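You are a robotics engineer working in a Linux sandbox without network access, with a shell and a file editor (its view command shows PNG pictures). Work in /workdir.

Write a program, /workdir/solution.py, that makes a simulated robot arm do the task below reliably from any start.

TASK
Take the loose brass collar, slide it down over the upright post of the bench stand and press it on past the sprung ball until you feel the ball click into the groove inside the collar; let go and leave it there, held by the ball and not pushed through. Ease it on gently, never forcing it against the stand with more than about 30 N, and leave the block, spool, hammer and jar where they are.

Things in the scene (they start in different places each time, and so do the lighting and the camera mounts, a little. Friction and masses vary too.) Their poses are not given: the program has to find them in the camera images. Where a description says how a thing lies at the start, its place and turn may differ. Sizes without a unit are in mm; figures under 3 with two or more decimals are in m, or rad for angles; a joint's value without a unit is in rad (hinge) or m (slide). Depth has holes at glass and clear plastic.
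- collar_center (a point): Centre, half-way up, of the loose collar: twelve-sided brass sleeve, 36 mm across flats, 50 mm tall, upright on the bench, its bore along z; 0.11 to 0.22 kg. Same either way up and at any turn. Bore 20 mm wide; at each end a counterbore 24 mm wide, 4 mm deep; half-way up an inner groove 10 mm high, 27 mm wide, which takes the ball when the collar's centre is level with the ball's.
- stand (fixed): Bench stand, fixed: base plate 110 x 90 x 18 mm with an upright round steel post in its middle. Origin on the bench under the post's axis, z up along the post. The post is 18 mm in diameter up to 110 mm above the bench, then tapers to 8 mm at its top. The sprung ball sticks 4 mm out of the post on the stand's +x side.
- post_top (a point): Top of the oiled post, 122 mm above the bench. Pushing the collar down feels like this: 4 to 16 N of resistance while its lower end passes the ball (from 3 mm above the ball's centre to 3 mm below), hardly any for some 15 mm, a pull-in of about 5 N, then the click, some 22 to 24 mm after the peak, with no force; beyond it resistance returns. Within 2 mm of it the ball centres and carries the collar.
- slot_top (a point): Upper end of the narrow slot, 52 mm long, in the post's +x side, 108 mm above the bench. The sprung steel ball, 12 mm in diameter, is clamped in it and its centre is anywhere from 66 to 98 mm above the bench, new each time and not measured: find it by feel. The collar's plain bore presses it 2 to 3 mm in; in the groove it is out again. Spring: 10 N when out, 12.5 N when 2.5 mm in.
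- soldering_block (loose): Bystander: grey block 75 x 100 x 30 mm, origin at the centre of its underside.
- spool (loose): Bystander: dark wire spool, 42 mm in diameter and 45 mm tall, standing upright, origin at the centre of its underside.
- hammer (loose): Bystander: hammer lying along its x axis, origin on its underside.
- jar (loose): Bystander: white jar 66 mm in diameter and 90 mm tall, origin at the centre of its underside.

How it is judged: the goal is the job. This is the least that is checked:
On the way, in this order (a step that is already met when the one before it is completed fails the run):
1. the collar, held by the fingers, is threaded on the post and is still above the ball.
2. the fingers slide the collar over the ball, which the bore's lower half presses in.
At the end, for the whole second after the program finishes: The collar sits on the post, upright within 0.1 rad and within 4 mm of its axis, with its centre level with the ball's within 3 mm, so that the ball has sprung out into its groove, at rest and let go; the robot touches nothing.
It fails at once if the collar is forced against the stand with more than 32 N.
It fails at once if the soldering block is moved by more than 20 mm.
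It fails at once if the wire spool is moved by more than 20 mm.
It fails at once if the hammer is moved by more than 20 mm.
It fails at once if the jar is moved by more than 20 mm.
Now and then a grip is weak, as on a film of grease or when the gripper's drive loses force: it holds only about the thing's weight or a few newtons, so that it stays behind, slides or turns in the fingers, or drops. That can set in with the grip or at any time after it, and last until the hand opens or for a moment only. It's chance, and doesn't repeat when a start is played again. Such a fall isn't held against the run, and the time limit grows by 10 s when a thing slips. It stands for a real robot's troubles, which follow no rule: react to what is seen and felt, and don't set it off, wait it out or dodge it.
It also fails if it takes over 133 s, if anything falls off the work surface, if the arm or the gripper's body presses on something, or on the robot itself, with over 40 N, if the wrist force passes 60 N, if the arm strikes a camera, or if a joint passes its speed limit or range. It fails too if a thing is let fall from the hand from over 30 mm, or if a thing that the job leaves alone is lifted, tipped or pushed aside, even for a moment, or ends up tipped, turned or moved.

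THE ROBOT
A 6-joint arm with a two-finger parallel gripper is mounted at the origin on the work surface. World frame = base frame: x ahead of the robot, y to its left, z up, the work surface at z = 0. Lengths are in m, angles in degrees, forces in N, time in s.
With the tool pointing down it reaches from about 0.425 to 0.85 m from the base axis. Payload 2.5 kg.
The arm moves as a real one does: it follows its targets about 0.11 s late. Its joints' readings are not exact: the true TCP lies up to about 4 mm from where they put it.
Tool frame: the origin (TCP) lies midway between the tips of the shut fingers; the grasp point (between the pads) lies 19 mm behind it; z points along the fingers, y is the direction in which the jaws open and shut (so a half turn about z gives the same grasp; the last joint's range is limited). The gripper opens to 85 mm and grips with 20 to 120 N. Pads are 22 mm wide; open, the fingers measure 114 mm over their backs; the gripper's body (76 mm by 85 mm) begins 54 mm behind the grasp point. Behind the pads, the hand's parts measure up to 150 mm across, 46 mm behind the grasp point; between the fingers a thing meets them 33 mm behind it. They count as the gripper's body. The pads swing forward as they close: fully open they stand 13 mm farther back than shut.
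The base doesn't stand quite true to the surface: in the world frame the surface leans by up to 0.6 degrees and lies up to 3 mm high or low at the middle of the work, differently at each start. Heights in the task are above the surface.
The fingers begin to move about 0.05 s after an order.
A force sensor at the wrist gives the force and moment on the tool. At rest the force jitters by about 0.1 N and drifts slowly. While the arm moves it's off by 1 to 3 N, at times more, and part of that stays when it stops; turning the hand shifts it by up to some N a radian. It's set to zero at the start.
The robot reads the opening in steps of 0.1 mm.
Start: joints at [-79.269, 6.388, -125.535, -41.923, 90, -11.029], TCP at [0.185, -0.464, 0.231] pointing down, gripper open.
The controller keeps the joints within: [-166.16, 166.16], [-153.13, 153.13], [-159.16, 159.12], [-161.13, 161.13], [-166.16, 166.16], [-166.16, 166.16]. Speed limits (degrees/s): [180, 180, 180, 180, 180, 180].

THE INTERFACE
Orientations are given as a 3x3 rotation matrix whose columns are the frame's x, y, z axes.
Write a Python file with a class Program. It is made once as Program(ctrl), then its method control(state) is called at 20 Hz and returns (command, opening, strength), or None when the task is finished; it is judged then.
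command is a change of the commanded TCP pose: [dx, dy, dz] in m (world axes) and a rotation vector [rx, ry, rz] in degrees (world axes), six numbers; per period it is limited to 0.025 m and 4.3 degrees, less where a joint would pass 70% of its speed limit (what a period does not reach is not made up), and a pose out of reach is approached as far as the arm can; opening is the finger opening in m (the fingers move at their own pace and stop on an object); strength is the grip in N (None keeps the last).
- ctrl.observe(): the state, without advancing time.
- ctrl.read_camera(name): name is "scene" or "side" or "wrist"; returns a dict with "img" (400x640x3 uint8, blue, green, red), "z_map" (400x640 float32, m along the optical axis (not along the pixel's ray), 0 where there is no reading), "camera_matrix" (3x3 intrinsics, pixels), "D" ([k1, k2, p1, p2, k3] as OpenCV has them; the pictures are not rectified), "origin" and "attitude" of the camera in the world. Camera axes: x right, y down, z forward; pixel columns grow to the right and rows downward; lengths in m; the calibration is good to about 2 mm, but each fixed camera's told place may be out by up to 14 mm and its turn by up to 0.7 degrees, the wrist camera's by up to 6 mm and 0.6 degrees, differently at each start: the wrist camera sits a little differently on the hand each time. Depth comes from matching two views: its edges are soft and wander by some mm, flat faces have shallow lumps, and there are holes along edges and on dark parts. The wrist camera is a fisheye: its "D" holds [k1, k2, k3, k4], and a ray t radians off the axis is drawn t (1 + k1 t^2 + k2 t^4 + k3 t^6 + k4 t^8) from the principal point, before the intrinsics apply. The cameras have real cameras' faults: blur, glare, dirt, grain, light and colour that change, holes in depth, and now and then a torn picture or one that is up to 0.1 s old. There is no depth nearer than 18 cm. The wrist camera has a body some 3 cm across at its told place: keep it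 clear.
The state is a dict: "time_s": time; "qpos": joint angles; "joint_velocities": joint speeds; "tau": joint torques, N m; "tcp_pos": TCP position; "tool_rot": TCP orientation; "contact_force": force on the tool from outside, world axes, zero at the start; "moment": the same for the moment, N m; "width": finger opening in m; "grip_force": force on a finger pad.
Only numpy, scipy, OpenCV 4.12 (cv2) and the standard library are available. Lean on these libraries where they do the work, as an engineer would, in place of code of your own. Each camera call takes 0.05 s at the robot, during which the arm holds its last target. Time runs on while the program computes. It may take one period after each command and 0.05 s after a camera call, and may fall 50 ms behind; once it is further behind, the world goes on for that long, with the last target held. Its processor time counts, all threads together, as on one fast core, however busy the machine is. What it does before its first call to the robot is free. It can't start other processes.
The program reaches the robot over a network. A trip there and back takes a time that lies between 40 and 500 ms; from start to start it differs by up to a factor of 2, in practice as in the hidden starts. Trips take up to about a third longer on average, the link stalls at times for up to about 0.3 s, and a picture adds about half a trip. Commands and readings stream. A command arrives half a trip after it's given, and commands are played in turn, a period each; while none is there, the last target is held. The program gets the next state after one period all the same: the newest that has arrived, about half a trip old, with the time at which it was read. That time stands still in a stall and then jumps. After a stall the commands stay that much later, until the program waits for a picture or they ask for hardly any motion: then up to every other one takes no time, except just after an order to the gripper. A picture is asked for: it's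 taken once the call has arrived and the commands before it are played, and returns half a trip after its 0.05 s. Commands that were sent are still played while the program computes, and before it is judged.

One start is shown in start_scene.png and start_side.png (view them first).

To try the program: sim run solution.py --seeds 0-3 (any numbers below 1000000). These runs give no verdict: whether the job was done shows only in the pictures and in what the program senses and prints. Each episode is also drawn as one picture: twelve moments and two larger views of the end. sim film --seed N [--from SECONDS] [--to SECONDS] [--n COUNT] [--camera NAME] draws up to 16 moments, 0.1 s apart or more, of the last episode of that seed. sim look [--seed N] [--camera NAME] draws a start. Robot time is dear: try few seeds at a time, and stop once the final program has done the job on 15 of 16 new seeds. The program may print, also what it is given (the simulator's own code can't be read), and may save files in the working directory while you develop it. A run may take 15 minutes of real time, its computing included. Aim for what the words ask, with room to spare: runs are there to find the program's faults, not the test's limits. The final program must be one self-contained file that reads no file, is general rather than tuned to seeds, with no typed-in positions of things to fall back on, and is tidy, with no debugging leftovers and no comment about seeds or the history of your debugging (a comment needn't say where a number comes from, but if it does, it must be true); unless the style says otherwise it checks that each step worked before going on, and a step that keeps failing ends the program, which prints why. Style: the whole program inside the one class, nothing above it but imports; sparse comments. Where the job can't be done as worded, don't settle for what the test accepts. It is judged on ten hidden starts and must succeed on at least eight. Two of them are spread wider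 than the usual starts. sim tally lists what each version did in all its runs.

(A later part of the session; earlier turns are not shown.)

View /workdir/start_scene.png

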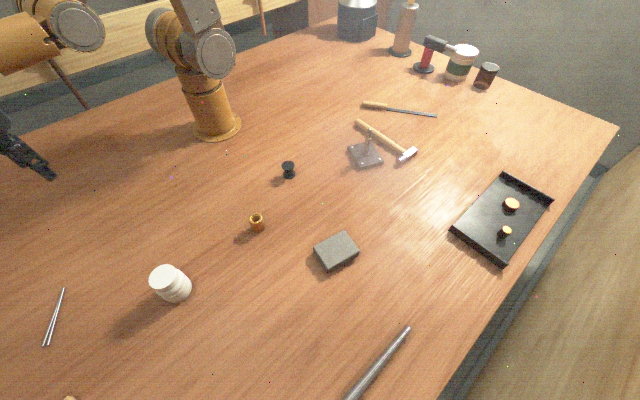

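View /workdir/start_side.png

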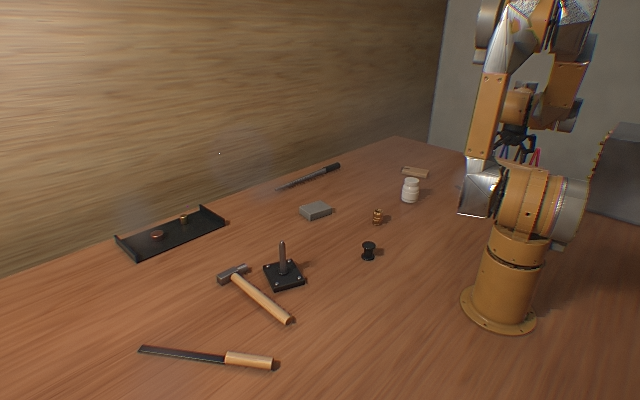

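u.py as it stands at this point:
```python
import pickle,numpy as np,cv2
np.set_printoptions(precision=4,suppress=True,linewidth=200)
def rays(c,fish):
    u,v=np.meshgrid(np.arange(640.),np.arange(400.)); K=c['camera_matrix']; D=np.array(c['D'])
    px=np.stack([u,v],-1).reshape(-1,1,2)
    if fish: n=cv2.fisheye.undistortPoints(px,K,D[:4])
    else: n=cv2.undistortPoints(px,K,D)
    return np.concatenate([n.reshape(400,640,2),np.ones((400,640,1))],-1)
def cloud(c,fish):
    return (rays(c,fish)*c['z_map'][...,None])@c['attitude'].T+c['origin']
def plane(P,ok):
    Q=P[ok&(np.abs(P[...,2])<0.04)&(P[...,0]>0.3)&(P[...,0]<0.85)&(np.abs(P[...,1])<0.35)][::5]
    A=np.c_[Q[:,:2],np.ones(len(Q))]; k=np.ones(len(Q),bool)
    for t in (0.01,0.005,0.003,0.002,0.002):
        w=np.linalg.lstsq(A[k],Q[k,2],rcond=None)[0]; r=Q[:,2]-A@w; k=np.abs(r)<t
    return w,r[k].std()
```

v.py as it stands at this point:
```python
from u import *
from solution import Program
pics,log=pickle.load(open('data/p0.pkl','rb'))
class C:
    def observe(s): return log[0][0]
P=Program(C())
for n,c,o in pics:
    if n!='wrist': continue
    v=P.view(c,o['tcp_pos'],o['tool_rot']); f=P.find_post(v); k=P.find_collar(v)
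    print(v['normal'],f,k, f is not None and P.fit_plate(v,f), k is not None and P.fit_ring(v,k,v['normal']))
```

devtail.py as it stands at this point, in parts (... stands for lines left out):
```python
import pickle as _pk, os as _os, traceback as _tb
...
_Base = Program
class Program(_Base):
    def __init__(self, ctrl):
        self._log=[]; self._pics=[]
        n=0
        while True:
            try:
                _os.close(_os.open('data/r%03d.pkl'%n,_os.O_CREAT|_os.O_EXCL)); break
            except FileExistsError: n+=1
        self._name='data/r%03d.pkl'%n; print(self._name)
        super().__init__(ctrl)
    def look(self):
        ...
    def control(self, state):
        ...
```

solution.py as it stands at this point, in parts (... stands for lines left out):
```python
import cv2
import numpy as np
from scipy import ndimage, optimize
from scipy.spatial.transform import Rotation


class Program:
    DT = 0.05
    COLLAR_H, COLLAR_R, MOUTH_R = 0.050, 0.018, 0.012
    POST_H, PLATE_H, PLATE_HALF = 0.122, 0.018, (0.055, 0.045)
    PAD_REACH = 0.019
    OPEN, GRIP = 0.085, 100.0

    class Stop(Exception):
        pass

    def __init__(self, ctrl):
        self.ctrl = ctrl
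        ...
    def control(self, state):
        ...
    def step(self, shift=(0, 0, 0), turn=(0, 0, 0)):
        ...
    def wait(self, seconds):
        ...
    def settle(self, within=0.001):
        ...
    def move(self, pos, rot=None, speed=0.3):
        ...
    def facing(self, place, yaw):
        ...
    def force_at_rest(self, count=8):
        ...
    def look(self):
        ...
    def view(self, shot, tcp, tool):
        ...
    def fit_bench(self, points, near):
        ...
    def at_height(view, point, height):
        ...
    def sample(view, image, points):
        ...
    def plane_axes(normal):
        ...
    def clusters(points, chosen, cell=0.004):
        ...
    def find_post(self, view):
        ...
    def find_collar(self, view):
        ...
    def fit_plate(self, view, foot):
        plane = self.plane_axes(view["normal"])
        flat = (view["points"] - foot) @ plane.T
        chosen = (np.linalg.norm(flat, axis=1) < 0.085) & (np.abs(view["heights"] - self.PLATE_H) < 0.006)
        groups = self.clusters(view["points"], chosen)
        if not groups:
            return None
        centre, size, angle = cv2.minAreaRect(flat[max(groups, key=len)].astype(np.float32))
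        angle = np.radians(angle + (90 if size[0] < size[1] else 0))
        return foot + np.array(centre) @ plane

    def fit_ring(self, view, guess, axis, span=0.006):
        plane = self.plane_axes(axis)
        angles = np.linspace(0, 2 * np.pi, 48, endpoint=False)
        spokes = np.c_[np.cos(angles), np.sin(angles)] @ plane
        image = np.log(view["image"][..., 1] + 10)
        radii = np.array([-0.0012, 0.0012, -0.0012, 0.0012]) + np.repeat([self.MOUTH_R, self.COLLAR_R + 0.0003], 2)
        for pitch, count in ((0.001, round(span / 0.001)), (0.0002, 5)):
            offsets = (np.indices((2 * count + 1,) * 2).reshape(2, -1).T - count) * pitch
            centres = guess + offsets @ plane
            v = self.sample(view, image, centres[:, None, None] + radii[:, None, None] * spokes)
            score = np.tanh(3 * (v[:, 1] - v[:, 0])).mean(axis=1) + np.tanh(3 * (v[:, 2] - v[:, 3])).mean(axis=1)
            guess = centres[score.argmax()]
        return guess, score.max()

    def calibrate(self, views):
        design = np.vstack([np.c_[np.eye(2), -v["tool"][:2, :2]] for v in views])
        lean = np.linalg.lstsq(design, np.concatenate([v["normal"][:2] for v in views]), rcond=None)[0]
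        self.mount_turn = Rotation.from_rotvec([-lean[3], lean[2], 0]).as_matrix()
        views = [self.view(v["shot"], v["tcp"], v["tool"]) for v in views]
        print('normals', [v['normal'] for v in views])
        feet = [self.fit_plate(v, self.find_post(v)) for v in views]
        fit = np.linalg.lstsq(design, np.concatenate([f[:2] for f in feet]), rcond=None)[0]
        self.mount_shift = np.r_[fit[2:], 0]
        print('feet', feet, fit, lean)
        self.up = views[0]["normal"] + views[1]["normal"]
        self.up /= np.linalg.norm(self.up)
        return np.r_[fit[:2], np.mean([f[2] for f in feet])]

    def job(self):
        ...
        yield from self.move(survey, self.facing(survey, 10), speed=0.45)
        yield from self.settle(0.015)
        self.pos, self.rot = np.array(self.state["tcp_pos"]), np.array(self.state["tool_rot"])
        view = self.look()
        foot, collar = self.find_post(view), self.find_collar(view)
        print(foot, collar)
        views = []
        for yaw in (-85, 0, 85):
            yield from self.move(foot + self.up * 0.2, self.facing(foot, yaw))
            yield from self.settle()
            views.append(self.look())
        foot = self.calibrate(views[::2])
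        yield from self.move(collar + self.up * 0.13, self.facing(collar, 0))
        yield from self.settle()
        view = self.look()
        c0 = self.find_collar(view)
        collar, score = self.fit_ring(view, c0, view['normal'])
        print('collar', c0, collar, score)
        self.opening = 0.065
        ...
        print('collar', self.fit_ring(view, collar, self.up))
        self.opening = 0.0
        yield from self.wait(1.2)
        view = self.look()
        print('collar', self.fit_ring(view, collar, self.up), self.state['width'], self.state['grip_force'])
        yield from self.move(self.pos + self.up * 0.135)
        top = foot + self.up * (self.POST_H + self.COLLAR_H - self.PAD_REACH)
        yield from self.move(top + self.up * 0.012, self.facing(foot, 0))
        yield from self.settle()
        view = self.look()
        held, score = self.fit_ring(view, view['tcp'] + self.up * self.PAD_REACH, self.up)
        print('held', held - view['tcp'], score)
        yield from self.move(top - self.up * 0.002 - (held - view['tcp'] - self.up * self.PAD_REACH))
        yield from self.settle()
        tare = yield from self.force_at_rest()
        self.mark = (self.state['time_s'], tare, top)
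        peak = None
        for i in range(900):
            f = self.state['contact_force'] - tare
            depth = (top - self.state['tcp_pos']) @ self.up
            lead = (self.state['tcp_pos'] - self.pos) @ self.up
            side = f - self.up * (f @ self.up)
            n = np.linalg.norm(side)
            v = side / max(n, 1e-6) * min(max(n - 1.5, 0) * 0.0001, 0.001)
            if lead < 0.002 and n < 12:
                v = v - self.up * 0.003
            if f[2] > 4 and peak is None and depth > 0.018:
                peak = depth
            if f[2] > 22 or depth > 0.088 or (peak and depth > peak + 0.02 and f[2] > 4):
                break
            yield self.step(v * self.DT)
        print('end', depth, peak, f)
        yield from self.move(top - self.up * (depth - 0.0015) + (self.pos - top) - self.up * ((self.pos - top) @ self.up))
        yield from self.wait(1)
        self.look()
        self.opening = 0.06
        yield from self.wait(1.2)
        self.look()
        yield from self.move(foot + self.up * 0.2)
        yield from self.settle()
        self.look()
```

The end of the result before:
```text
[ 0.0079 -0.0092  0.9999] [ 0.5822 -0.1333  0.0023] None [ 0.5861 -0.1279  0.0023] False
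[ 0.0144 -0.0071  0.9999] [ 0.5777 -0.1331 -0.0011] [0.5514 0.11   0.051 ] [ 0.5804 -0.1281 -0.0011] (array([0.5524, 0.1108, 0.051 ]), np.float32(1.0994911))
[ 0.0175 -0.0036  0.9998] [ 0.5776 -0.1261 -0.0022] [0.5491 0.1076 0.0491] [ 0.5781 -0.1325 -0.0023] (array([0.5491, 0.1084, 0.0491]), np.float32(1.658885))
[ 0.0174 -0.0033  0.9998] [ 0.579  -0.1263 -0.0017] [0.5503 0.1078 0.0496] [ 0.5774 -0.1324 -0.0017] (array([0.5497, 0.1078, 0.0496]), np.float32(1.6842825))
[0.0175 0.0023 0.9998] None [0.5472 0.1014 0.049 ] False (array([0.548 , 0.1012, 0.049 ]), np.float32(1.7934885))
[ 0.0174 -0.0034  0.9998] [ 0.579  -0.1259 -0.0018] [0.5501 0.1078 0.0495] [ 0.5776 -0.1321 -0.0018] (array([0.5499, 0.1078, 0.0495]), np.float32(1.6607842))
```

```bash
cd /workdir; cat solution.py devtail.py > dev.py; sim run dev.py --seeds 1
```

```text
seed 1: ran (56.75 s, 0.21 s of it while the program computed)
  peaks (forces smoothed over 0.04 s; joint_speed as a share of its limit): {'wrist_N': 19.13, 'joint_speed': 0.49}
  printed:
    data/r000.pkl
    [ 0.5764 -0.1261 -0.0027] [0.5489 0.1088 0.0486]
    normals [array([ 0.0067, -0.0047,  1.    ]), array([ 0.0222, -0.0001,  0.9998])]
    feet [array([ 0.5876, -0.1339, -0.0009]), array([ 0.5739, -0.1359, -0.0009])] [ 0.5808 -0.1356  0.0038  0.0059] [ 0.0143 -0.0016 -0.0027 -0.003 ]
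    collar [0.5531 0.1029 0.0492] [0.5527 0.1025 0.0492] 1.6899674
    collar (array([0.5535, 0.1021, 0.0492]), np.float32(1.7235005))
    collar (array([0.5549, 0.1017, 0.0492]), np.float32(1.6075152))
    collar (array([0.5543, 0.1009, 0.0492]), np.float32(1.5171452)) 0.034968 37.584627413616545
    held [ 0.0015 -0.0018  0.019 ] 0.8280955
    end 0.059785842077279605 0.039714309507458204 [-0.12   -1.869  11.7251]
seed 1 drawn, picture: /workdir/pics/film_2_1.png
1 run
```

```bash
cd /workdir; cat >> u.py <<'E'
def plot(series,w=1200,h=400,xs=5,ys=5,title=''):
    im=np.full((h,w,3),255,np.uint8)
    X=np.concatenate([s[0] for s in series]);Y=np.concatenate([s[1] for s in series])
    x0,x1,y0,y1=X.min(),X.max()+1e-6,min(Y.min(),-1),max(Y.max(),1)
    f=lambda x,y:np.c_[40+(np.asarray(x)-x0)/(x1-x0)*(w-50),h-20-(np.asarray(y)-y0)/(y1-y0)*(h-30)].astype(np.int32)
    for x in np.arange(np.ceil(x0/xs)*xs,x1,xs):
        p=f([x,x],[y0,y1]);cv2.line(im,tuple(p[0]),tuple(p[1]),(220,220,220));cv2.putText(im,'%g'%x,(p[0][0]-8,h-5),0,0.4,(0,0,0))
    for y in np.arange(np.ceil(y0/ys)*ys,y1,ys):
        p=f([x0,x1],[y,y]);cv2.line(im,tuple(p[0]),tuple(p[1]),(220,220,220) if y else (120,120,120));cv2.putText(im,'%g'%y,(2,p[0][1]),0,0.4,(0,0,0))
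    for s,c in zip(series,[(0,0,255),(0,160,0),(255,0,0),(0,0,0),(200,0,200),(0,150,200)]): cv2.polylines(im,[f(*s)],False,c,1,cv2.LINE_AA)
    cv2.putText(im,title,(50,20),0,0.5,(0,0,0))
    return im
E
cat > f.py <<'E'
from u import *
import sys
d=pickle.load(open('data/r%03d.pkl'%int(sys.argv[1]),'rb'))
t0,tare,top=d['mark']; L=[l for l in d['log'] if l[0]['time_s']>=t0]
t=np.array([l[0]['time_s'] for l in L]);p=np.array([l[0]['tcp_pos'] for l in L]);c=np.array([l[1] for l in L]);F=np.array([l[0]['contact_force'] for l in L])-tare
M=np.array([l[0]['moment'] for l in L]);M-=M[0]
dep=(top-p)@d['up']*1000; k=dep.argmax()+30
lat=(p-top+np.outer(dep/1000,d['up']))*1000; latc=(c-top+np.outer((top-c)@d['up'],d['up']))*1000
cv2.imwrite('o.png',np.vstack([plot([(dep[:k],F[:k,i]) for i in range(3)]),plot([(t,F[:,i]) for i in range(3)]+[(t,np.array([l[0]['grip_force'] for l in L])/10)],xs=2),plot([(dep[:k],lat[:k,0]),(dep[:k],lat[:k,1]),(dep[:k],(p-c)[:k,2]*1000),(dep[:k],latc[:k,0]),(dep[:k],latc[:k,1])],ys=0.5)]))
ims=[x[0]['img'] for x in d['pics']]
while len(ims)%3: ims.append(ims[0]*0)
cv2.imwrite('o2.png',np.vstack([np.hstack([cv2.resize(i[90:310,200:480],None,fx=2,fy=2,interpolation=cv2.INTER_CUBIC) for i in ims[j:j+3]]) for j in range(0,len(ims),3)]))
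E
python3 f.py 0
```

View /workdir/o.png

View /workdir/o2.png

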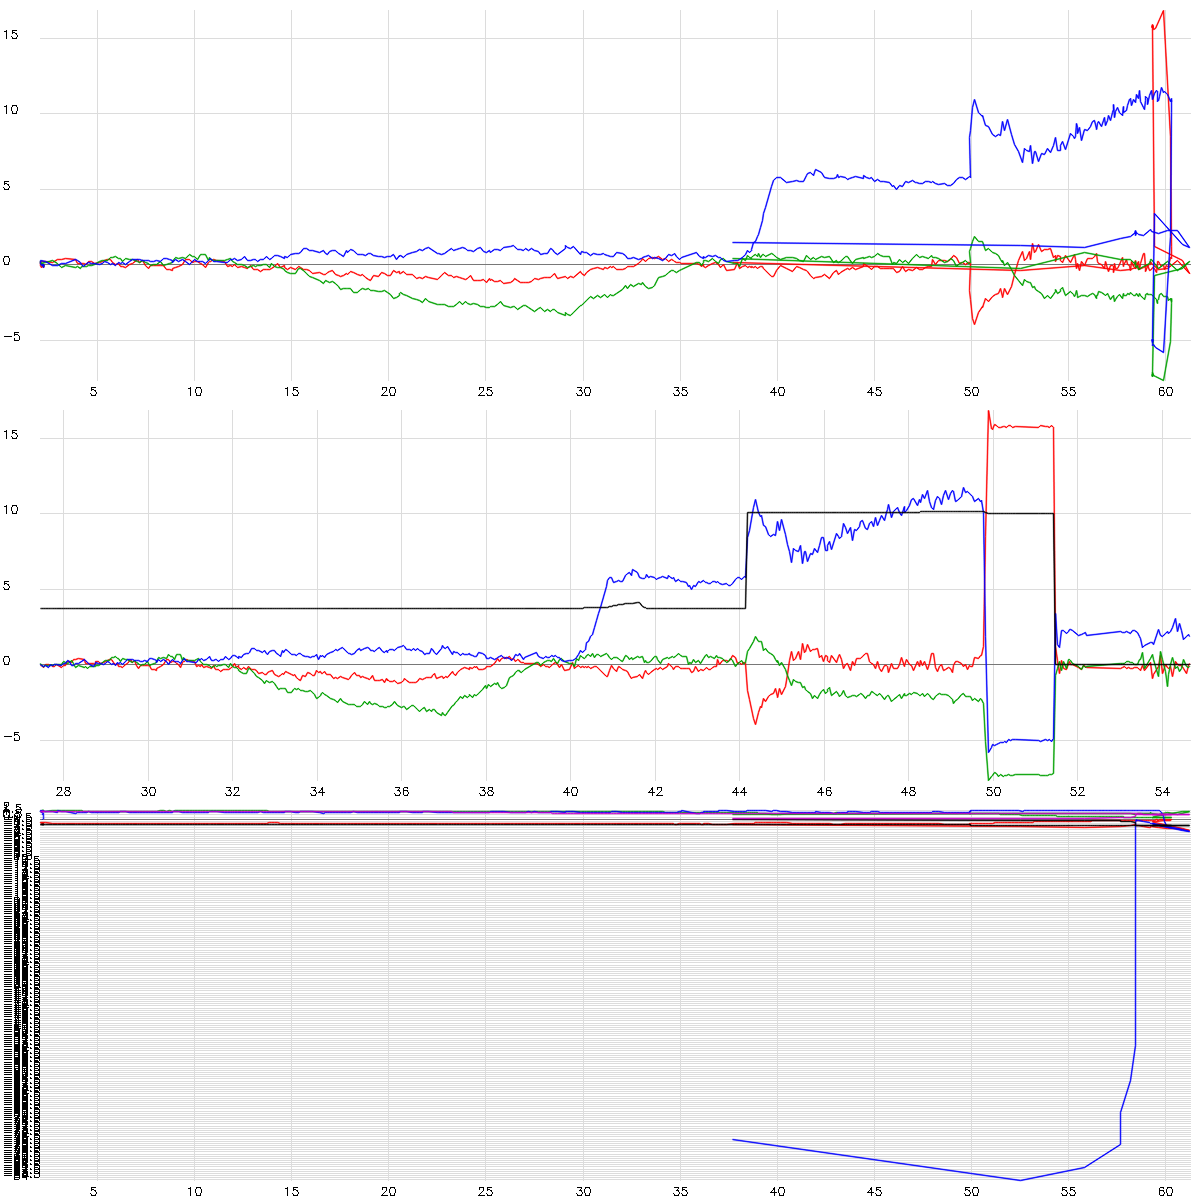

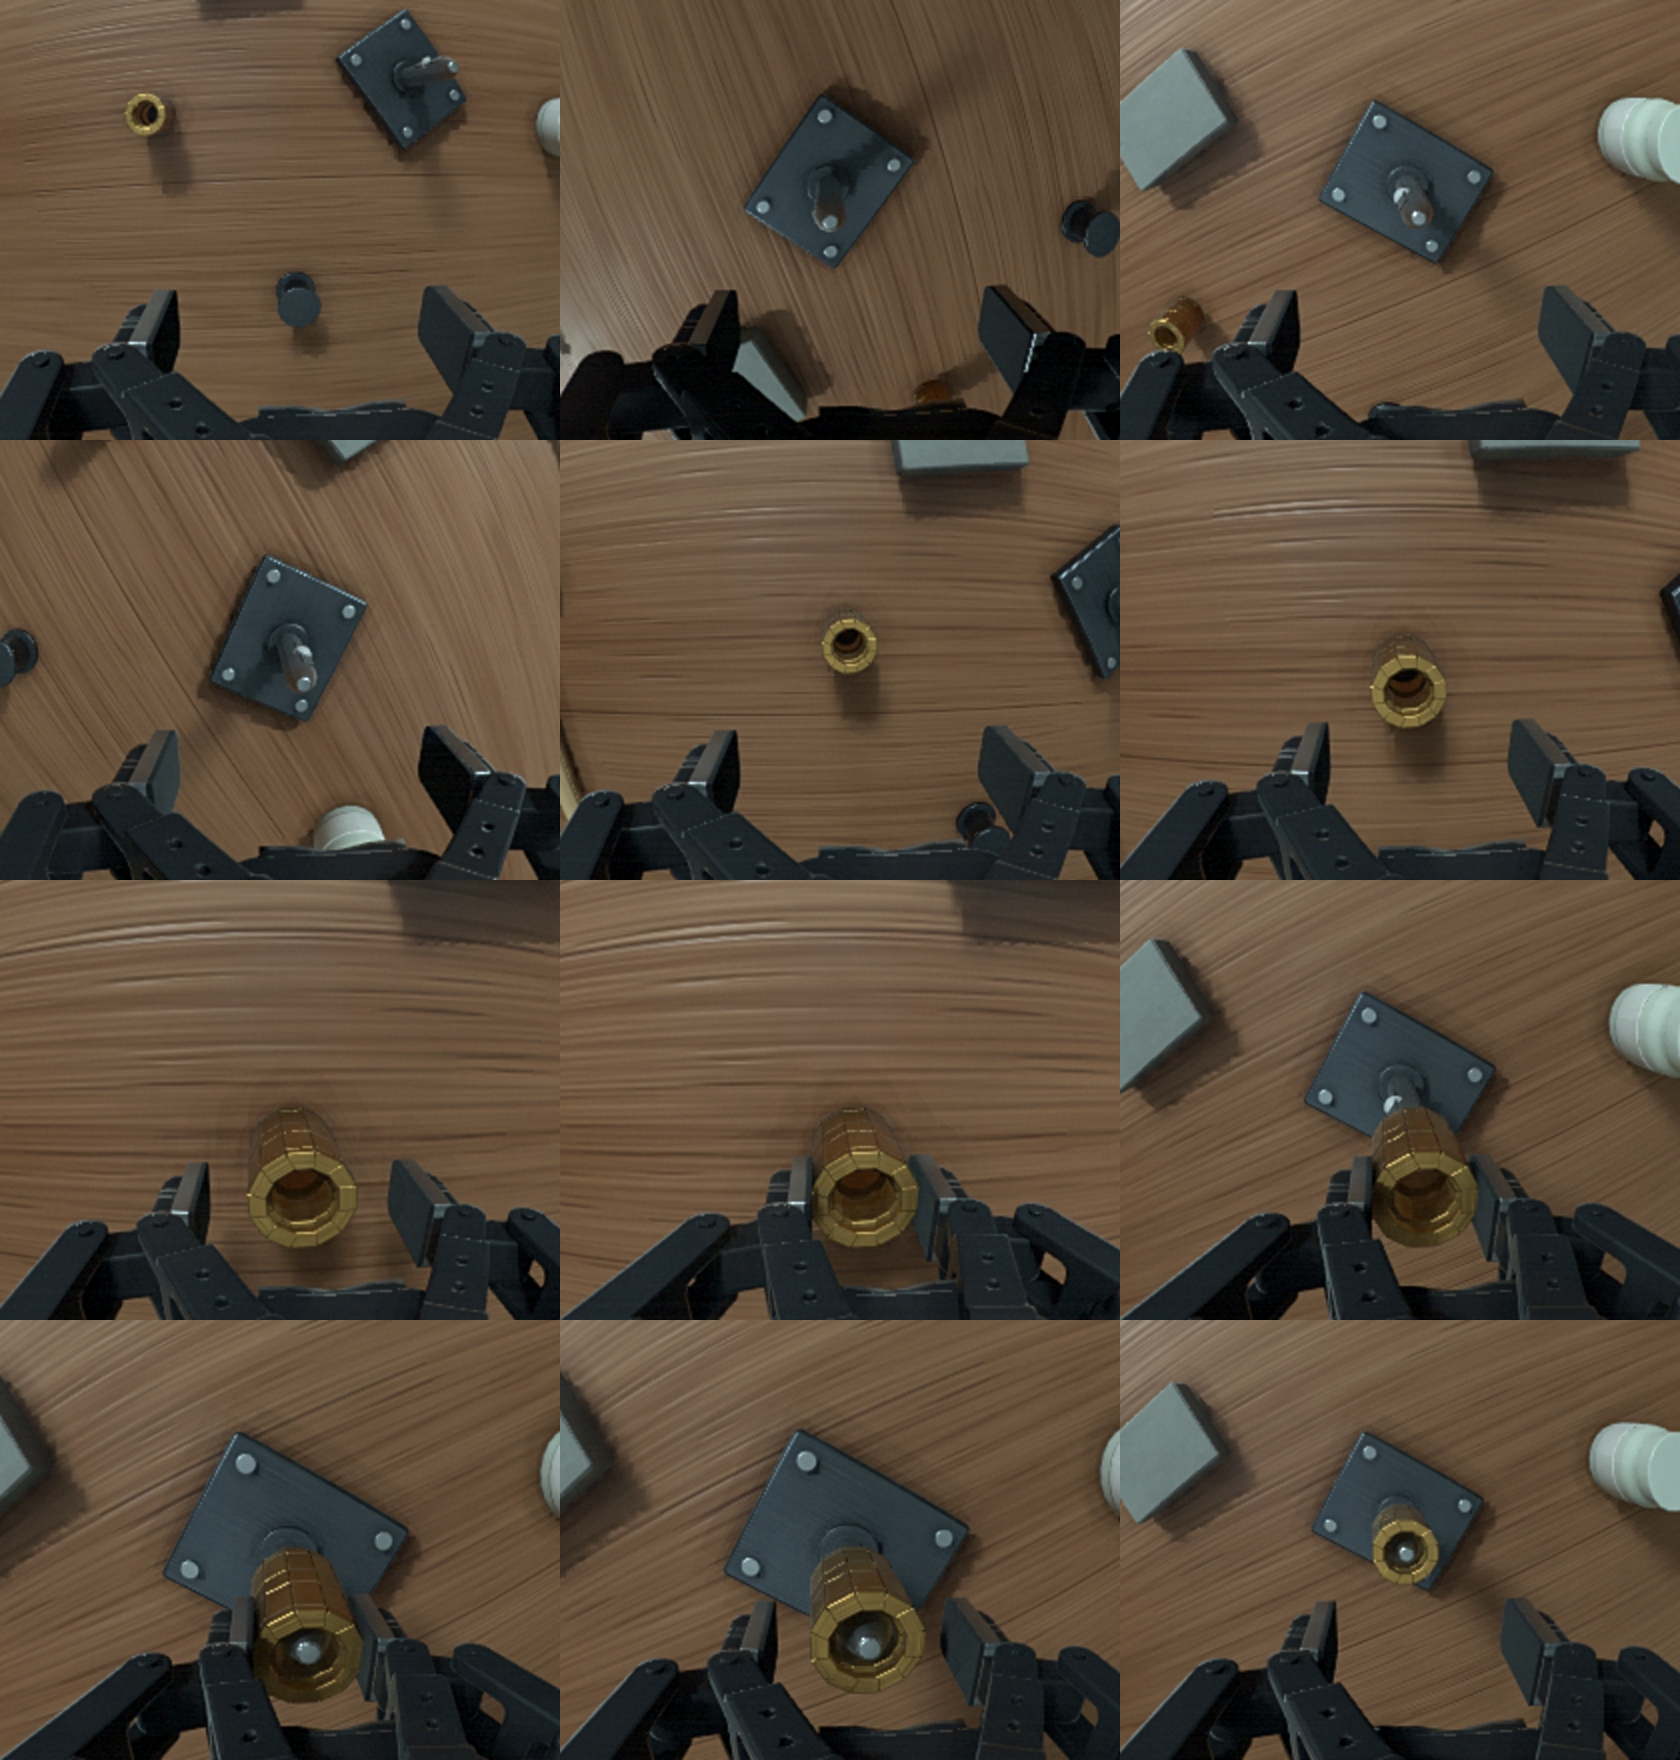

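```bash
cd /workdir; cat > v.py <<'E'
from u import *
from solution import Program
d=pickle.load(open('data/r000.pkl','rb'))
t0,tare,top=d['mark']
last=None
for i,(s,c,o) in enumerate(d['log']):
    t=s['time_s']
    if (19<t<23 and i%3==0) or (t>39.5 and t<49.5 and i%5==0) or 49.5<t<50.3 or 51.3<t<51.8: print('%.2f'%t,(s['tcp_pos']-top)*1000,(s['tcp_pos']-c)*1000,s['contact_force']-tare,s['moment'],'%.1f %.2f'%(s['grip_force'],s['width']*1000),o)
class C:
    def observe(s): return d['log'][0][0]
P=Program(C()); P.mount_turn=d['turn'];P.mount_shift=d['shift']
for c,o in d['pics'][6:]:
    v=P.view(c,o['tcp_pos'],o['tool_rot'])
    best=max([(P.fit_ring(v,o['tcp_pos']+d['up']*z,d['up'],0.004)[1],z) for z in np.arange(0.01,0.05,0.001)])
    print(best,o['tool_rot'].T@(P.fit_ring(v,o['tcp_pos']+d['up']*best[1],d['up'],0.004)[0]-o['tcp_pos']), o['tcp_pos']@v['normal']-v['level'])
print(np.sort(v['heights'][np.linalg.norm(v['points'][:,:2]-top[:2],axis=1)<0.02])[::-40])
E
python3 v.py
```

```text
19.11 [-31.0574 238.4276 -99.7673] [-0.3725 -0.0706 22.1059] [-0.407   1.7847  1.1288] [ 0.0279 -0.0146  0.0806] 0.0 64.98 0.065
19.26 [ -30.8343  238.4226 -111.385 ] [-0.1494 -0.0756 10.4882] [0.5633 1.3932 1.4701] [ 0.0433 -0.017   0.0831] 0.0 64.98 0.065
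19.43 [ -30.7003  238.424  -119.7818] [-0.0154 -0.0742  2.0914] [0.1127 1.7511 1.7456] [ 0.0347 -0.0085  0.068 ] 0.0 64.98 0.065
19.58 [ -30.4413  238.4358 -121.8588] [ 0.2436 -0.0624  0.0144] [-0.212   1.5927  1.7269] [ 0.0171 -0.0087  0.0788] 0.0 64.98 0.065
19.72 [ -30.1951  238.438  -121.6582] [ 0.4898 -0.0601  0.215 ] [-0.6056  1.9124  1.8864] [ 0.0156 -0.0137  0.08  ] 0.0 64.98 0.0
20.45 [ -30.3487  238.6145 -121.8963] [ 0.3362  0.1163 -0.0231] [-0.2023  1.8284  1.4262] [ 0.0365 -0.0129  0.0834] 0.0 64.98 0.0
20.59 [ -30.3485  238.6161 -121.8968] [ 0.3364  0.1179 -0.0236] [-0.218   1.6245  1.6754] [0.0248 0.0002 0.086 ] 0.0 64.98 0.0
20.75 [ -30.3502  238.613  -121.8988] [ 0.3347  0.1148 -0.0256] [-0.3424  1.5613  1.6278] [ 0.0151 -0.0071  0.0792] 0.0 54.31 0.0
20.92 [ -29.6357  238.7324 -121.1275] [1.0492 0.2342 0.7457] [0.4397 1.8924 1.3656] [ 0.0534 -0.1066  0.0828] 99.4 33.23 0.0
21.05 [ -29.7209  238.6396 -121.2631] [0.964  0.1415 0.6101] [0.3921 1.9112 6.0715] [ 0.0647 -0.0952  0.0696] 100.1 33.23 0.0
21.21 [ -30.1304  238.5947 -121.687 ] [0.5545 0.0965 0.1863] [0.4533 1.7186 2.846 ] [ 0.0061 -0.0521  0.0946] 38.5 34.97 0.0
21.32 [ -30.1366  238.5939 -121.6887] [0.5483 0.0957 0.1845] [0.4399 1.8049 2.5134] [-0.0114 -0.0479  0.0854] 37.6 34.97 0.0
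21.45 [ -30.1357  238.5928 -121.6898] [ 0.5401  0.0962 -0.4452] [0.3361 1.819  2.5481] [ 0.0081 -0.0337  0.0821] 37.6 34.97 0.0
22.22 [ -30.1353  238.5958 -121.6895] [ 0.4074  0.1211 -9.642 ] [0.291  1.8239 2.5797] [ 0.0005 -0.0349  0.1006] 37.6 34.97 0.0
22.34 [ -30.1322  238.5961 -121.6869] [  0.1392   0.1662 -28.3847] [0.4169 1.82   2.5675] [-0.0094 -0.0312  0.0946] 37.6 34.97 0.0
22.52 [ -30.1391  238.5946 -121.6914] [ -0.2322   0.2249 -53.5791] [0.3354 1.6906 3.0563] [ 0.0081 -0.0511  0.0913] 37.6 34.97 0.0
22.64 [ -32.0979  238.5452 -120.6342] [ -2.5885   0.2412 -79.9855] [-0.7846  1.2563 -0.7242] [0.0097 0.0189 0.0766] 37.3 34.97 0.0
22.82 [ -30.7776  238.624  -101.3504] [ -1.6328   0.3802 -85.8916] [0.4813 2.0974 0.331 ] [ 0.0376 -0.028   0.0773] 37.3 34.97 0.0
22.93 [-30.5595 238.593  -85.0673] [ -1.686    0.3939 -88.3539] [0.4491 2.3282 0.63  ] [ 0.0208 -0.0333  0.088 ] 37.3 34.97 0.0
39.59 [ -1.6568   1.5971 -36.6157] [0.252  0.1894 1.8074] [0.112  0.4338 0.5551] [ 0.0168 -0.0174  0.0644] 37.6 34.97 0.0
39.79 [ -1.6719   1.5424 -37.2108] [0.2478 0.1328 1.9622] [0.0172 0.4173 0.2992] [ 0.0192 -0.0288  0.0561] 37.6 34.97 0.0
40.08 [ -1.6425   1.5592 -38.0472] [0.2881 0.1479 1.8758] [-0.2449 -0.1087  0.3786] [ 0.0345 -0.0372  0.0332] 37.6 34.97 0.0
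40.33 [ -1.5143   1.5709 -38.6448] [0.4271 0.1578 2.0281] [-0.1712  0.4249  0.9338] [ 0.0802 -0.0873  0.0489] 37.6 34.97 0.0
40.51 [ -1.3995   1.5306 -39.0009] [0.5485 0.1164 2.122 ] [-0.1492  0.7678  1.9974] [ 0.1369 -0.0694  0.0603] 37.7 34.97 0.0
40.84 [ -1.2664   1.297  -39.6972] [ 0.688  -0.1182  1.8757] [-0.7476  0.7534  5.1862] [0.1117 0.1157 0.0641] 38.2 34.97 0.0
41.08 [ -1.512    1.4053 -40.742 ] [ 0.4533 -0.0118  1.5807] [-0.4202  0.5176  5.4897] [0.0811 0.0466 0.065 ] 39.4 34.97 0.0
41.34 [ -1.6318   1.4642 -41.5449] [0.3444 0.0454 1.5278] [-0.4453  0.5424  6.032 ] [0.1098 0.0689 0.0581] 40.4 34.97 0.0
41.58 [ -1.6835   1.4978 -42.2574] [0.3035 0.0771 1.5652] [-0.7888  0.5588  6.0907] [0.1279 0.0468 0.0539] 41.4 34.97 0.0
41.80 [ -1.7996   1.5469 -43.0476] [0.1983 0.1245 1.5249] [-0.5044  0.1343  5.9539] [0.1027 0.0162 0.0578] 37.6 35.09 0.0
42.03 [ -1.7362   1.5137 -43.6082] [0.2725 0.0894 1.7142] [-0.2404  0.5598  5.6583] [ 0.0865 -0.0053  0.0721] 37.6 35.09 0.0
42.31 [ -1.746    1.4951 -44.4342] [0.2736 0.069  1.6381] [0.0595 0.4414 5.9039] [ 0.1547 -0.0295  0.0708] 37.6 35.09 0.0
42.54 [ -1.7562   1.4885 -45.1297] [0.2742 0.0606 1.6925] [-0.1033  0.7696  5.6334] [ 0.1486 -0.0423  0.065 ] 37.6 35.09 0.0
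42.82 [ -1.773    1.4887 -45.9582] [0.2683 0.0591 1.614 ] [-0.2118  0.1753  5.2553] [ 0.1361 -0.0505  0.049 ] 37.6 35.09 0.0
43.07 [ -1.7965   1.4981 -46.7234] [0.2557 0.0667 1.5987] [-0.3393  0.0862  5.4746] [ 0.1203 -0.0574  0.0674] 37.6 35.22 0.0
43.31 [ -1.8098   1.5037 -47.4509] [0.2531 0.0705 1.6211] [-0.2991  0.5526  5.4189] [ 0.1301 -0.061   0.048 ] 37.6 35.22 0.0
43.53 [ -1.8179   1.5074 -48.1239] [0.2559 0.0724 1.6981] [-0.0011  0.4632  5.4117] [ 0.1379 -0.0703  0.0639] 37.6 35.22 0.0
43.83 [ -1.8384   1.5187 -49.0331] [0.2463 0.0819 1.5388] [0.6131 0.3068 5.358 ] [ 0.1422 -0.0931  0.0593] 37.6 35.22 0.0
44.09 [ -1.8503   1.5239 -49.8103] [0.2453 0.0853 1.5115] [0.1219 0.069  5.8028] [ 0.1392 -0.0744  0.0588] 37.6 35.22 0.0
44.33 [ -1.6746   1.4805 -50.0272] [0.451  0.0314 2.0442] [-3.525   1.5658 10.4113] [0.429  0.7251 0.0716] 101.0 33.98 0.0
44.56 [ -1.6613   1.4572 -50.7135] [ 0.5196 -0.015   2.1071] [-2.245   0.9438  9.1965] [0.3336 0.5231 0.0516] 101.0 33.98 0.0
44.84 [ -1.5892   1.3146 -51.4745] [ 0.6199 -0.1659  2.0958] [-1.5749  0.3848  8.5691] [0.2274 0.409  0.0623] 101.0 33.98 0.0
45.09 [ -1.5144   1.1663 -52.0475] [ 0.7134 -0.3163  1.9725] [-1.4159 -0.3141  8.6051] [0.1129 0.3511 0.0563] 101.1 33.98 0.0
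45.33 [ -1.4509   1.0272 -52.8288] [ 0.7876 -0.4569  1.9412] [ 0.4096 -1.135   7.5614] [-0.0466  0.0364  0.0572] 101.0 33.98 0.0
45.57 [ -1.4168   0.9713 -53.2935] [ 0.8278 -0.5105  2.0764] [ 0.867  -1.6628  7.4838] [-0.1128  0.0382  0.0713] 101.0 33.98 0.0
45.84 [ -1.3704   0.8985 -54.0484] [ 0.8771 -0.5683  2.0716] [ 1.1006 -2.2595  7.44  ] [-0.1642 -0.0436  0.0615] 101.0 33.98 0.0
46.08 [ -1.3335   0.8612 -54.5402] [ 0.9187 -0.5984  2.0298] [ 0.5597 -1.7962  7.5983] [-0.1432  0.0438  0.0661] 101.0 33.98 0.0
46.33 [ -1.2952   0.8049 -55.2268] [ 0.9643 -0.6488  1.9431] [ 0.5611 -1.994   8.4871] [-0.1581  0.0765  0.0502] 101.0 33.98 0.0
46.56 [ -1.2771   0.7888 -55.4562] [ 0.986  -0.6534  2.0138] [ 0.1192 -2.1798  8.7223] [-0.1485  0.1876  0.0513] 101.1 33.98 0.0
46.83 [ -1.2449   0.7483 -56.0883] [ 1.0291 -0.6821  2.1317] [ 0.4007 -1.9597  9.1319] [-0.1356  0.2273  0.0546] 101.1 33.98 0.0
47.07 [ -1.2222   0.7224 -56.4533] [ 1.0534 -0.6953  2.0666] [ 0.2096 -2.0184  9.3542] [-0.1472  0.2696  0.0546] 101.1 33.98 0.0
47.31 [ -1.1904   0.6881 -56.9659] [ 1.0928 -0.7209  2.004 ] [-0.2717 -1.9212  9.5614] [-0.1002  0.4175  0.0581] 101.1 33.98 0.0
47.53 [ -1.1696   0.6709 -57.2957] [ 1.1227 -0.7238  2.1242] [-0.5134 -2.0076 10.5879] [-0.1028  0.4604  0.047 ] 101.2 33.98 0.0
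47.84 [ -1.1575   0.6526 -57.7546] [ 1.1423 -0.726   2.1153] [ 0.4691 -2.2578  9.8801] [-0.1426  0.3334  0.0602] 101.2 33.98 0.0
48.07 [ -1.123    0.6259 -58.1118] [ 1.1818 -0.7419  2.0581] [-0.0741 -1.9683 10.9576] [-0.1129  0.5078  0.0472] 101.2 33.98 0.0
48.33 [ -1.1075   0.6061 -58.4764] [ 1.2024 -0.7516  1.9934] [-0.0521 -1.9003 11.2946] [-0.1024  0.5347  0.0616] 101.2 33.98 0.0
48.58 [ -1.0965   0.5852 -58.8816] [ 1.2184 -0.7587  2.0382] [ 0.7165 -2.3053 10.2613] [-0.1656  0.3937  0.0575] 101.2 33.98 0.0
48.83 [ -1.0681   0.5723 -59.15  ] [ 1.2534 -0.7602  2.0698] [-0.3573 -1.9517 11.2207] [-0.0817  0.5926  0.0588] 101.3 33.98 0.0
49.07 [ -1.0533   0.551  -59.5542] [ 1.2781 -0.7648  2.1156] [-0.0329 -2.5519 11.4602] [-0.1205  0.5779  0.0533] 101.3 33.98 0.0
49.34 [ -1.0422   0.5226 -59.889 ] [ 1.272  -0.78    0.6014] [ 0.0061 -2.088  11.4051] [-0.0584  0.5467  0.061 ] 101.3 33.98 0.0
49.51 [ -1.0304   0.5103 -60.1235] [ 1.2515 -0.787  -1.8675] [-0.0968 -2.3552 11.1626] [-0.0463  0.6024  0.0407] 101.3 33.98 0.0
49.56 [ -1.0303   0.5067 -60.2255] [ 1.2516 -0.7905 -1.9695] [ 0.475  -2.2202 10.7909] [-0.0703  0.4802  0.063 ] 101.3 33.98 0.0
49.64 [ -1.0286   0.5073 -60.279 ] [ 1.2533 -0.7899 -2.0231] [ 0.4318 -2.4106 10.9884] [-0.0648  0.4818  0.0569] 101.3 33.98 0.0
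49.69 [ -1.03     0.5055 -60.2822] [ 1.2519 -0.7918 -2.0262] [ 0.6083 -2.2184 10.83  ] [-0.0788  0.4817  0.0658] 101.3 33.98 0.0
49.72 [ -1.0293   0.5104 -60.2832] [ 1.2526 -0.7869 -2.0272] [ 0.62   -2.3165 10.9154] [-0.0641  0.4923  0.0614] 101.3 33.98 0.0
49.77 [ -1.0321   0.5097 -60.2791] [ 1.2498 -0.7875 -2.0231] [ 1.1992 -2.5951 10.0848] [-0.1253  0.3474  0.0622] 101.3 33.98 0.0
49.82 [ -1.0947   0.5328 -60.2237] [ 1.1872 -0.7644 -1.9677] [ 8.5237 -5.0838  1.8685] [-0.6381 -1.1077  0.0826] 100.6 33.98 0.0
49.90 [ -1.2647   0.5285 -59.8673] [ 1.0172 -0.7687 -1.6113] [16.8776 -7.6291 -5.8117] [-1.0843 -2.8655  0.0679] 100.2 33.98 0.0
49.95 [ -1.2886   0.528  -59.4534] [ 0.9933 -0.7692 -1.1974] [15.6528 -7.4196 -5.4728] [-1.0761 -2.6866  0.064 ] 100.1 33.98 0.0
49.98 [ -1.293    0.5321 -59.3499] [ 0.9889 -0.7651 -1.0939] [15.5584 -7.3307 -5.2551] [-1.0415 -2.7006  0.064 ] 100.1 33.98 0.0
50.03 [ -1.3039   0.536  -59.3015] [ 0.978  -0.7613 -1.0455] [15.8941 -7.1335 -5.3371] [-1.0505 -2.737   0.0503] 100.1 33.98 0.0
50.08 [ -1.3019   0.5355 -59.2891] [ 0.98   -0.7617 -1.0331] [15.8387 -7.1915 -5.2741] [-1.0363 -2.7363  0.0609] 100.1 33.98 0.0
50.13 [ -1.3035   0.5387 -59.2885] [ 0.9784 -0.7585 -1.0325] [15.7287 -7.3916 -5.2447] [-1.0316 -2.7539  0.0715] 100.1 33.98 0.0
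50.18 [ -1.3045   0.5338 -59.2879] [ 0.9774 -0.7634 -1.0319] [15.6962 -7.2552 -5.1431] [-1.0467 -2.7461  0.0594] 100.1 33.98 0.0
50.23 [ -1.3016   0.5337 -59.2855] [ 0.9803 -0.7635 -1.0295] [15.7887 -7.3649 -5.1624] [-1.0447 -2.7547  0.0626] 100.1 33.98 0.0
50.27 [ -1.3018   0.5346 -59.2851] [ 0.9801 -0.7627 -1.0291] [15.8133 -7.3074 -5.0914] [-1.0445 -2.7513  0.0574] 100.1 33.98 0.0
51.33 [ -1.3043   0.5366 -59.287 ] [ 0.9776 -0.7606 -1.0311] [15.7218 -7.2955 -4.9488] [-1.0548 -2.7361  0.0714] 100.1 33.98 0.06
51.38 [ -1.302    0.5362 -59.286 ] [ 0.9799 -0.761  -1.03  ] [15.8225 -7.2614 -5.0886] [-1.0555 -2.7505  0.0657] 100.1 33.98 0.06
51.42 [ -1.3046   0.5376 -59.2879] [ 0.9773 -0.7597 -1.0319] [15.715  -7.217  -4.9091] [-1.0421 -2.7391  0.066 ] 100.1 33.98 0.06
51.48 [ -1.7406   0.7424 -59.409 ] [ 0.5413 -0.5548 -1.1531] [ 1.1846 -0.7128  3.387 ] [-0.0352 -0.0975  0.0491] 0.0 37.57 0.06
51.52 [ -3.0309   1.9724 -60.8183] [-0.749   0.6751 -2.5623] [ 0.2747 -0.2367  1.347 ] [ 0.0784 -0.0244  0.0391] 0.0 44.76 0.06
51.56 [ -3.4975   1.9328 -61.1935] [-1.2156  0.6355 -2.9375] [-0.5439  0.241   1.1449] [0.0486 0.0052 0.0568] 0.0 49.72 0.06
51.61 [ -3.15     1.3133 -60.5311] [-0.8682  0.0161 -2.2751] [ 0.2881 -0.3876  2.2786] [-0.0352 -0.044   0.054 ] 0.0 57.04 0.06
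51.66 [ -2.9557   1.6903 -60.0231] [-0.6738  0.393  -1.7671] [-0.2377  0.2185  2.2842] [ 0.0389 -0.0225  0.0438] 0.0 59.89 0.06
51.74 [ -2.896    1.3185 -59.5819] [-0.6141  0.0212 -1.3259] [-0.325  -0.2381  2.0531] [-0.0119 -0.0028  0.059 ] 0.0 60.02 0.06
51.79 [ -2.6763   1.4326 -59.2211] [-0.3944  0.1353 -0.9651] [0.075  0.3639 2.2241] [ 0.0211 -0.0376  0.0664] 0.0 60.02 0.06
(np.float32(1.6262934), np.float64(0.016999999999999994)) [ 0.     0.001 -0.017] 0.03066001269791014
(np.float32(1.5265558), np.float64(0.017999999999999995)) [ 0.0006  0.0018 -0.018 ] 0.030728839119316773
(np.float32(0.9971434), np.float64(0.012999999999999998)) [-0.0012  0.0026 -0.013 ] 0.16465154870570453
(np.float32(0.90355474), np.float64(0.01999999999999999)) [-0.0038  0.0027 -0.02  ] 0.09335081692379785
(np.float32(1.4087713), np.float64(0.023999999999999987)) [ 0.0033  0.0018 -0.024 ] 0.09418847810725853
(np.float32(0.3610709), np.float64(0.042999999999999976)) [ 0.0017 -0.0043 -0.043 ] 0.20013395322697003
[0.1233 0.1221 0.1217 0.1215 0.1213 0.1211 0.1209 0.1207 0.1206 0.1203 0.12   0.1195 0.1188 0.1182 0.1174 0.1167 0.1159 0.1143 0.113  0.1115 0.1064 0.0925 0.0794 0.0269 0.0224 0.0188 0.0178]
```

```bash
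cd /workdir; python3 - <<'E'
s=open('solution.py').read()
a=s.index("        centre, size, angle = cv2.minAreaRect"); b=s.index("    def fit_ring")
s=s[:a]+'''        centre, size, angle = cv2.minAreaRect(flat[max(groups, key=len)].astype(np.float32))
        pose = np.r_[centre, np.radians(angle + (90 if size[0] < size[1] else 0))]
        warmth = np.log((view["image"][..., 2] + 20) / (view["image"][..., 0] + 20))
        outward = np.repeat([[1, 0], [0, 1], [-1, 0], [0, -1]], 20, axis=0)
        outline = (outward + np.tile(np.linspace(-0.85, 0.85, 20), 4)[:, None] * outward[:, ::-1]) * self.PLATE_HALF
        for span in (0.008, 0.004):
            c, s = np.cos(pose[2]), np.sin(pose[2])
            axes = np.array([[c, s], [-s, c]]) @ plane
            edge, out = foot + pose[:2] @ plane + outline @ axes, outward @ axes
            # A side that faces the camera shows its lower edge against the bench, the others their upper edge.
            edge += np.outer(np.sum((view["origin"] - edge) * out, axis=1) < 0, view["normal"] * self.PLATE_H)
            across = np.arange(-span, span, 0.0002)
            profile = self.sample(view, warmth, edge[:, None] + across[:, None] * out[:, None])
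            found = across[ndimage.gaussian_filter1d(profile, 4, order=1, mode="nearest").argmax(axis=1)]
            design = np.c_[out @ plane.T, outline[:, 0] * outward[:, 1] - outline[:, 1] * outward[:, 0], np.ones(80)]
            fit = optimize.least_squares(lambda x: design @ x - found, np.zeros(4), loss="cauchy", f_scale=0.0005)
            pose += fit.x[:3]
        print('plate', pose[:2] - centre, fit.x[3], np.mean(np.abs(fit.fun) < 0.001))
        return foot + pose[:2] @ plane, axes[0]

'''+s[b:]
s=s.replace("[-lean[3], lean[2], 0]","[lean[3], -lean[2], 0]")
s=s.replace("feet = [self.fit_plate(v, self.find_post(v)) for v in views]","feet, along = zip(*[self.fit_plate(v, self.find_post(v)) for v in views])\n        self.along = along[0]")
open('solution.py','w').write(s)
E
cat > v.py <<'E'
from u import *
from solution import Program
d=pickle.load(open('data/r000.pkl','rb'))
class C:
    def observe(s): return d['log'][0][0]
P=Program(C())
V=lambda i:P.view(d['pics'][i][0],d['pics'][i][1]['tcp_pos'],d['pics'][i][1]['tool_rot'])
print(P.calibrate([V(1),V(3)]))
for i in (0,1,2,3,11):
    v=V(i);f=P.find_post(V(2)); print(v['normal'],P.fit_plate(v,f))
for i in (0,4,5,6,7):
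    v=V(i);k=P.at_height(v,np.array([0.553,0.102,0]),0.05); r=P.fit_ring(v,k,v['normal']);print(v['normal'],v['level'],P.find_collar(v),r,v['tool'].T@(r[0]-v['tcp']))
t0,tare,top=d['mark']; L=[l for l in d['log'] if t0<=l[0]['time_s']<40]
F=np.array([l[0]['contact_force'] for l in L]);M=np.array([l[0]['moment'] for l in L])
print(np.polyfit(F[:,1],M[:,0],1),np.polyfit(F[:,0],M[:,1],1))
E
python3 v.py
```

```text
normals [array([ 0.0143, -0.0015,  0.9999]), array([ 0.0143, -0.0018,  0.9999])]
plate [-0.0006 -0.0008] -0.0006223814314489451 1.0
plate [0.0001 0.0008] -0.0004968487746166392 1.0
feet (array([ 0.5845, -0.1357, -0.0011]), array([ 0.5767, -0.1345, -0.0011])) [ 0.5805 -0.1355  0.0011  0.0038] [ 0.0143 -0.0016 -0.0027 -0.003 ]
[ 0.5805 -0.1355 -0.0011]
plate [-0.0008 -0.0004] -0.0024704630433110583 0.6875
[ 0.0144 -0.0004  0.9999] (array([ 0.5789, -0.1372, -0.0011]), array([ 0.8052,  0.5928, -0.0114]))
plate [-0.0006 -0.0008] -0.0006243699842839657 1.0
[ 0.0143 -0.0017  0.9999] (array([ 0.5805, -0.1355, -0.0011]), array([ 0.808 ,  0.5891, -0.0105]))
plate [ 0.0014 -0.    ] -0.0006670826869067732 1.0
[ 0.0144 -0.0016  0.9999] (array([ 0.5805, -0.1356, -0.0011]), array([ 0.8075,  0.5897, -0.0107]))
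plate [0.0001 0.0008] -0.0004968487746167564 1.0
[ 0.0143 -0.0018  0.9999] (array([ 0.5805, -0.1355, -0.0011]), array([ 0.807 ,  0.5905, -0.0105]))
plate [0.0013 0.0005] -0.0006639718956439474 0.925
[ 0.0144 -0.0016  0.9999] (array([ 0.5804, -0.1354, -0.0011]), array([ 0.8083,  0.5887, -0.0107]))
[ 0.0144 -0.0004  0.9999] 0.006213147145388999 [0.5508 0.1038 0.0483] (array([0.5515, 0.1036, 0.0483]), np.float32(1.7120979)) [ 0.0632 -0.1113  0.2191]
[0.0147 0.0009 0.9999] 0.007233987011746624 [0.5518 0.1034 0.049 ] (array([0.5513, 0.103 , 0.049 ]), np.float32(1.6898779)) [0.0023 0.0059 0.1295]
[0.0149 0.0008 0.9999] 0.00759830994912365 [0.5531 0.1036 0.0493] (array([0.5519, 0.103 , 0.0493]), np.float32(1.7249568)) [-0.0009 -0.0004  0.0498]
[0.0168 0.0007 0.9999] 0.008784368100074078 None (array([0.553 , 0.103 , 0.0494]), np.float32(1.6207154)) [-0.     -0.0004 -0.019 ]
[0.0157 0.0007 0.9999] 0.008131517280715997 None (array([0.5532, 0.1024, 0.0494]), np.float32(1.5242004)) [-0.      0.0002 -0.019 ]
[ 0.2085 -0.6017] [-0.1348  0.2433]
```

```bash
cd /workdir; python3 - <<'E'
s=open('solution.py').read()
s=s.replace("PAD_REACH = 0.019","PAD_REACH = 0.018").replace("0.085, 100.0","0.085, 70.0")
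s=s.replace("for yaw in (-85, 0, 85)","for yaw in (-85, 85)").replace("views[::2]","views")
s=s.replace("""        yield from self.move(collar + self.up * 0.13, self.facing(collar, 0))""","""        seat = (np.degrees(np.arctan2(self.along[1], self.along[0]) - np.arctan2(foot[1], foot[0])) + 12) % 180 - 90
        print('seat', seat)
        yield from self.move(collar + self.up * 0.13, self.facing(collar, seat))""").replace("self.facing(foot, 0)","self.facing(foot, seat)")
s=s.replace("top - self.up * 0.002 - (held - view['tcp'] - self.up * self.PAD_REACH)","top - self.up * 0.002")
a=s.index("        peak = None"); b=s.index("        print('end'")
s=s[:a]+'''        peak = None
        m0 = self.state['moment'].copy()
        for i in range(900):
            f = self.state['contact_force'] - tare
            m = self.state['moment'] - m0 + np.cross(self.up * 0.19, f)
            m -= self.up * (m @ self.up)
            w = m / max(np.linalg.norm(m), 1e-6) * np.clip((np.linalg.norm(m) - 0.15) * 2, 0, 0.7)
            depth = (top - self.state['tcp_pos']) @ self.up
            lead = (self.state['tcp_pos'] - self.pos) @ self.up - max(f[2], 0) * 0.00008
            side = f - self.up * (f @ self.up)
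            n = np.linalg.norm(side)
            v = side / max(n, 1e-6) * min(max(n - 1.0, 0) * 0.00015, 0.0015)
            v = v - self.up * 0.0035 * np.clip((0.0022 - lead) / 0.0007, 0, 1) * np.clip((24 - np.linalg.norm(f)) / 16, 0, 1)
            if f[2] > 3.5 and peak is None and depth > 0.018:
                peak = depth
            if f[2] > 22 or depth > 0.088 or (peak and depth > peak + 0.022 and f[2] > 5):
                break
            yield self.step(v * self.DT, w * self.DT)
'''+s[b:]
s=s.replace("yield from self.move(top - self.up * (depth - 0.0015) + (self.pos - top) - self.up * ((self.pos - top) @ self.up))","yield from self.move(self.pos + self.up * ((top - self.pos) @ self.up - depth + 0.0015), speed=0.003)")
s=s.replace("foot + self.up * 0.2)\n        yield from self.settle()\n        self.look()","foot + self.up * 0.21)\n        yield from self.settle()\n        self.look()")
open('solution.py','w').write(s)
s=open('f.py').read()
a=s.index("cv2.imwrite('o.png'"); b=s.index("ims=")
s=s[:a]+'''k=dep.argmax(); Mc=M+np.cross(d['up']*0.19,F-F[0])
e=k+80
cv2.imwrite('o%s.png'%sys.argv[1],np.vstack([plot([(dep[:k],F[:k,i]) for i in range(3)],h=350),plot([(t[:e],F[:e,i]) for i in range(3)]+[(t[:e],np.array([l[0]['grip_force'] for l in L])[:e]/10)],xs=2,h=300),plot([(dep[:k],lat[:k,0]),(dep[:k],lat[:k,1]),(dep[:k],(p-c)[:k,2]*1000),(dep[:k],Mc[:k,0]*5),(dep[:k],Mc[:k,1]*5)],ys=0.5,h=300)]))
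'''+s[b:].replace("'o2.png'","'i%s.png'%sys.argv[1]")
open('f.py','w').write(s)
E
cat solution.py devtail.py > dev.py; sim run dev.py --seeds 2-4; for i in 1 2 3; do python3 f.py $i; done
```

```text
seed 2: ran (59.88 s, 0.28 s of it while the program computed)
  peaks (forces smoothed over 0.04 s; joint_speed as a share of its limit): {'wrist_N': 13.96, 'joint_speed': 0.48}
  printed:
    data/r001.pkl
    [ 0.5537  0.0957 -0.0033] [ 0.6361 -0.0822  0.0455]
    normals [array([ 0.0048, -0.0069,  1.    ]), array([ 0.0045, -0.0067,  1.    ])]
    plate [ 0.0009 -0.0012] -0.0008683524067007759 1.0
    plate [-0.0005  0.001 ] -0.0008548433106410923 1.0
    feet (array([ 0.5569,  0.1048, -0.0023]), array([ 0.5566,  0.0973, -0.0023])) [0.5571 0.1011 0.0038 0.    ] [ 0.0047 -0.0068  0.0002  0.004 ]
    seat 58.72586824794618
    collar [ 0.6417 -0.0807  0.0467] [ 0.6411 -0.0807  0.0467] 1.6102788
    collar (array([ 0.6417, -0.0809,  0.0467]), np.float32(1.7297343))
    collar (array([ 0.6421, -0.0809,  0.0467]), np.float32(1.6979331))
    collar (array([ 0.6427, -0.0803,  0.0467]), np.float32(1.0962067)) 0.0341 71.04352029506117
    held [0.0005 0.0005 0.018 ] 1.125942
    end 0.07751803962453514 0.051049558192869916 [-2.5494  0.0548  5.4351]
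seed 3: ran (56.22 s, 0.27 s of it while the program computed)
  peaks (forces smoothed over 0.04 s; joint_speed as a share of its limit): {'wrist_N': 13.64, 'joint_speed': 0.59}
  printed:
    data/r002.pkl
    [ 0.4213 -0.1238 -0.0024] [0.4102 0.1558 0.0502]
    normals [array([-0.0042, -0.0059,  1.    ]), array([-0.0042, -0.0057,  1.    ])]
    plate [-0.0002 -0.001 ] -0.0013510964453734863 0.975
    plate [0.0004 0.0001] -0.0013659255937574302 1.0
    feet (array([ 0.4165, -0.1306, -0.0025]), array([ 0.4195, -0.1291, -0.0025])) [ 0.418  -0.1297 -0.0014 -0.0009] [-0.0042 -0.0058 -0.0028 -0.0053]
    seat -54.021378887787506
    collar [0.4075 0.1547 0.0482] [0.4067 0.1553 0.0482] 1.6705815
    collar (array([0.4073, 0.1549, 0.0482]), np.float32(1.5631354))
    collar (array([0.4077, 0.1555, 0.0482]), np.float32(1.3631985))
    collar (array([0.4081, 0.1561, 0.0482]), np.float32(0.8414367)) 0.033728 70.56349457299802
    held [ 0.0007 -0.0003  0.018 ] 1.6486394
    end 0.0661587411781578 0.039879909739217206 [-1.7566  0.5655  5.7306]
seed 4: ran (54.29 s, 0.26 s of it while the program computed)
  peaks (forces smoothed over 0.04 s; joint_speed as a share of its limit): {'wrist_N': 14.39, 'joint_speed': 0.53}
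  printed:
    data/r003.pkl
    [ 0.5343  0.2462 -0.0032] [ 0.5845 -0.0618  0.0453]
    normals [array([0.012 , 0.0034, 0.9999]), array([0.012 , 0.0037, 0.9999])]
    plate [ 0.001  -0.0014] -0.0009448910437158745 1.0
    plate [-0.      0.0007] -0.0010589578900152712 1.0
    feet (array([ 0.5353,  0.2468, -0.0037]), array([ 0.5345,  0.2514, -0.0036])) [ 0.5347  0.249  -0.0023 -0.0001] [ 0.0121  0.0036 -0.0029 -0.0026]
    seat 43.670602668664685
    collar [ 0.5842 -0.0635  0.0467] [ 0.584  -0.0641  0.0467] 1.6728609
    collar (array([ 0.5846, -0.0643,  0.0467]), np.float32(1.7103289))
    collar (array([ 0.5858, -0.0643,  0.0467]), np.float32(1.0452243))
    collar (array([ 0.5862, -0.0635,  0.0467]), np.float32(0.88704723)) 0.034472 70.32396726775914
    held [0.0006 0.0009 0.018 ] 0.95839953
    end 0.06713499263075767 0.041028647070119176 [-3.0684  0.4176  5.2065]
seed 2 drawn, picture: /workdir/pics/film_5_2.png
seed 3 drawn, picture: /workdir/pics/film_5_3.png
seed 4 drawn, picture: /workdir/pics/film_5_4.png
3 run
```

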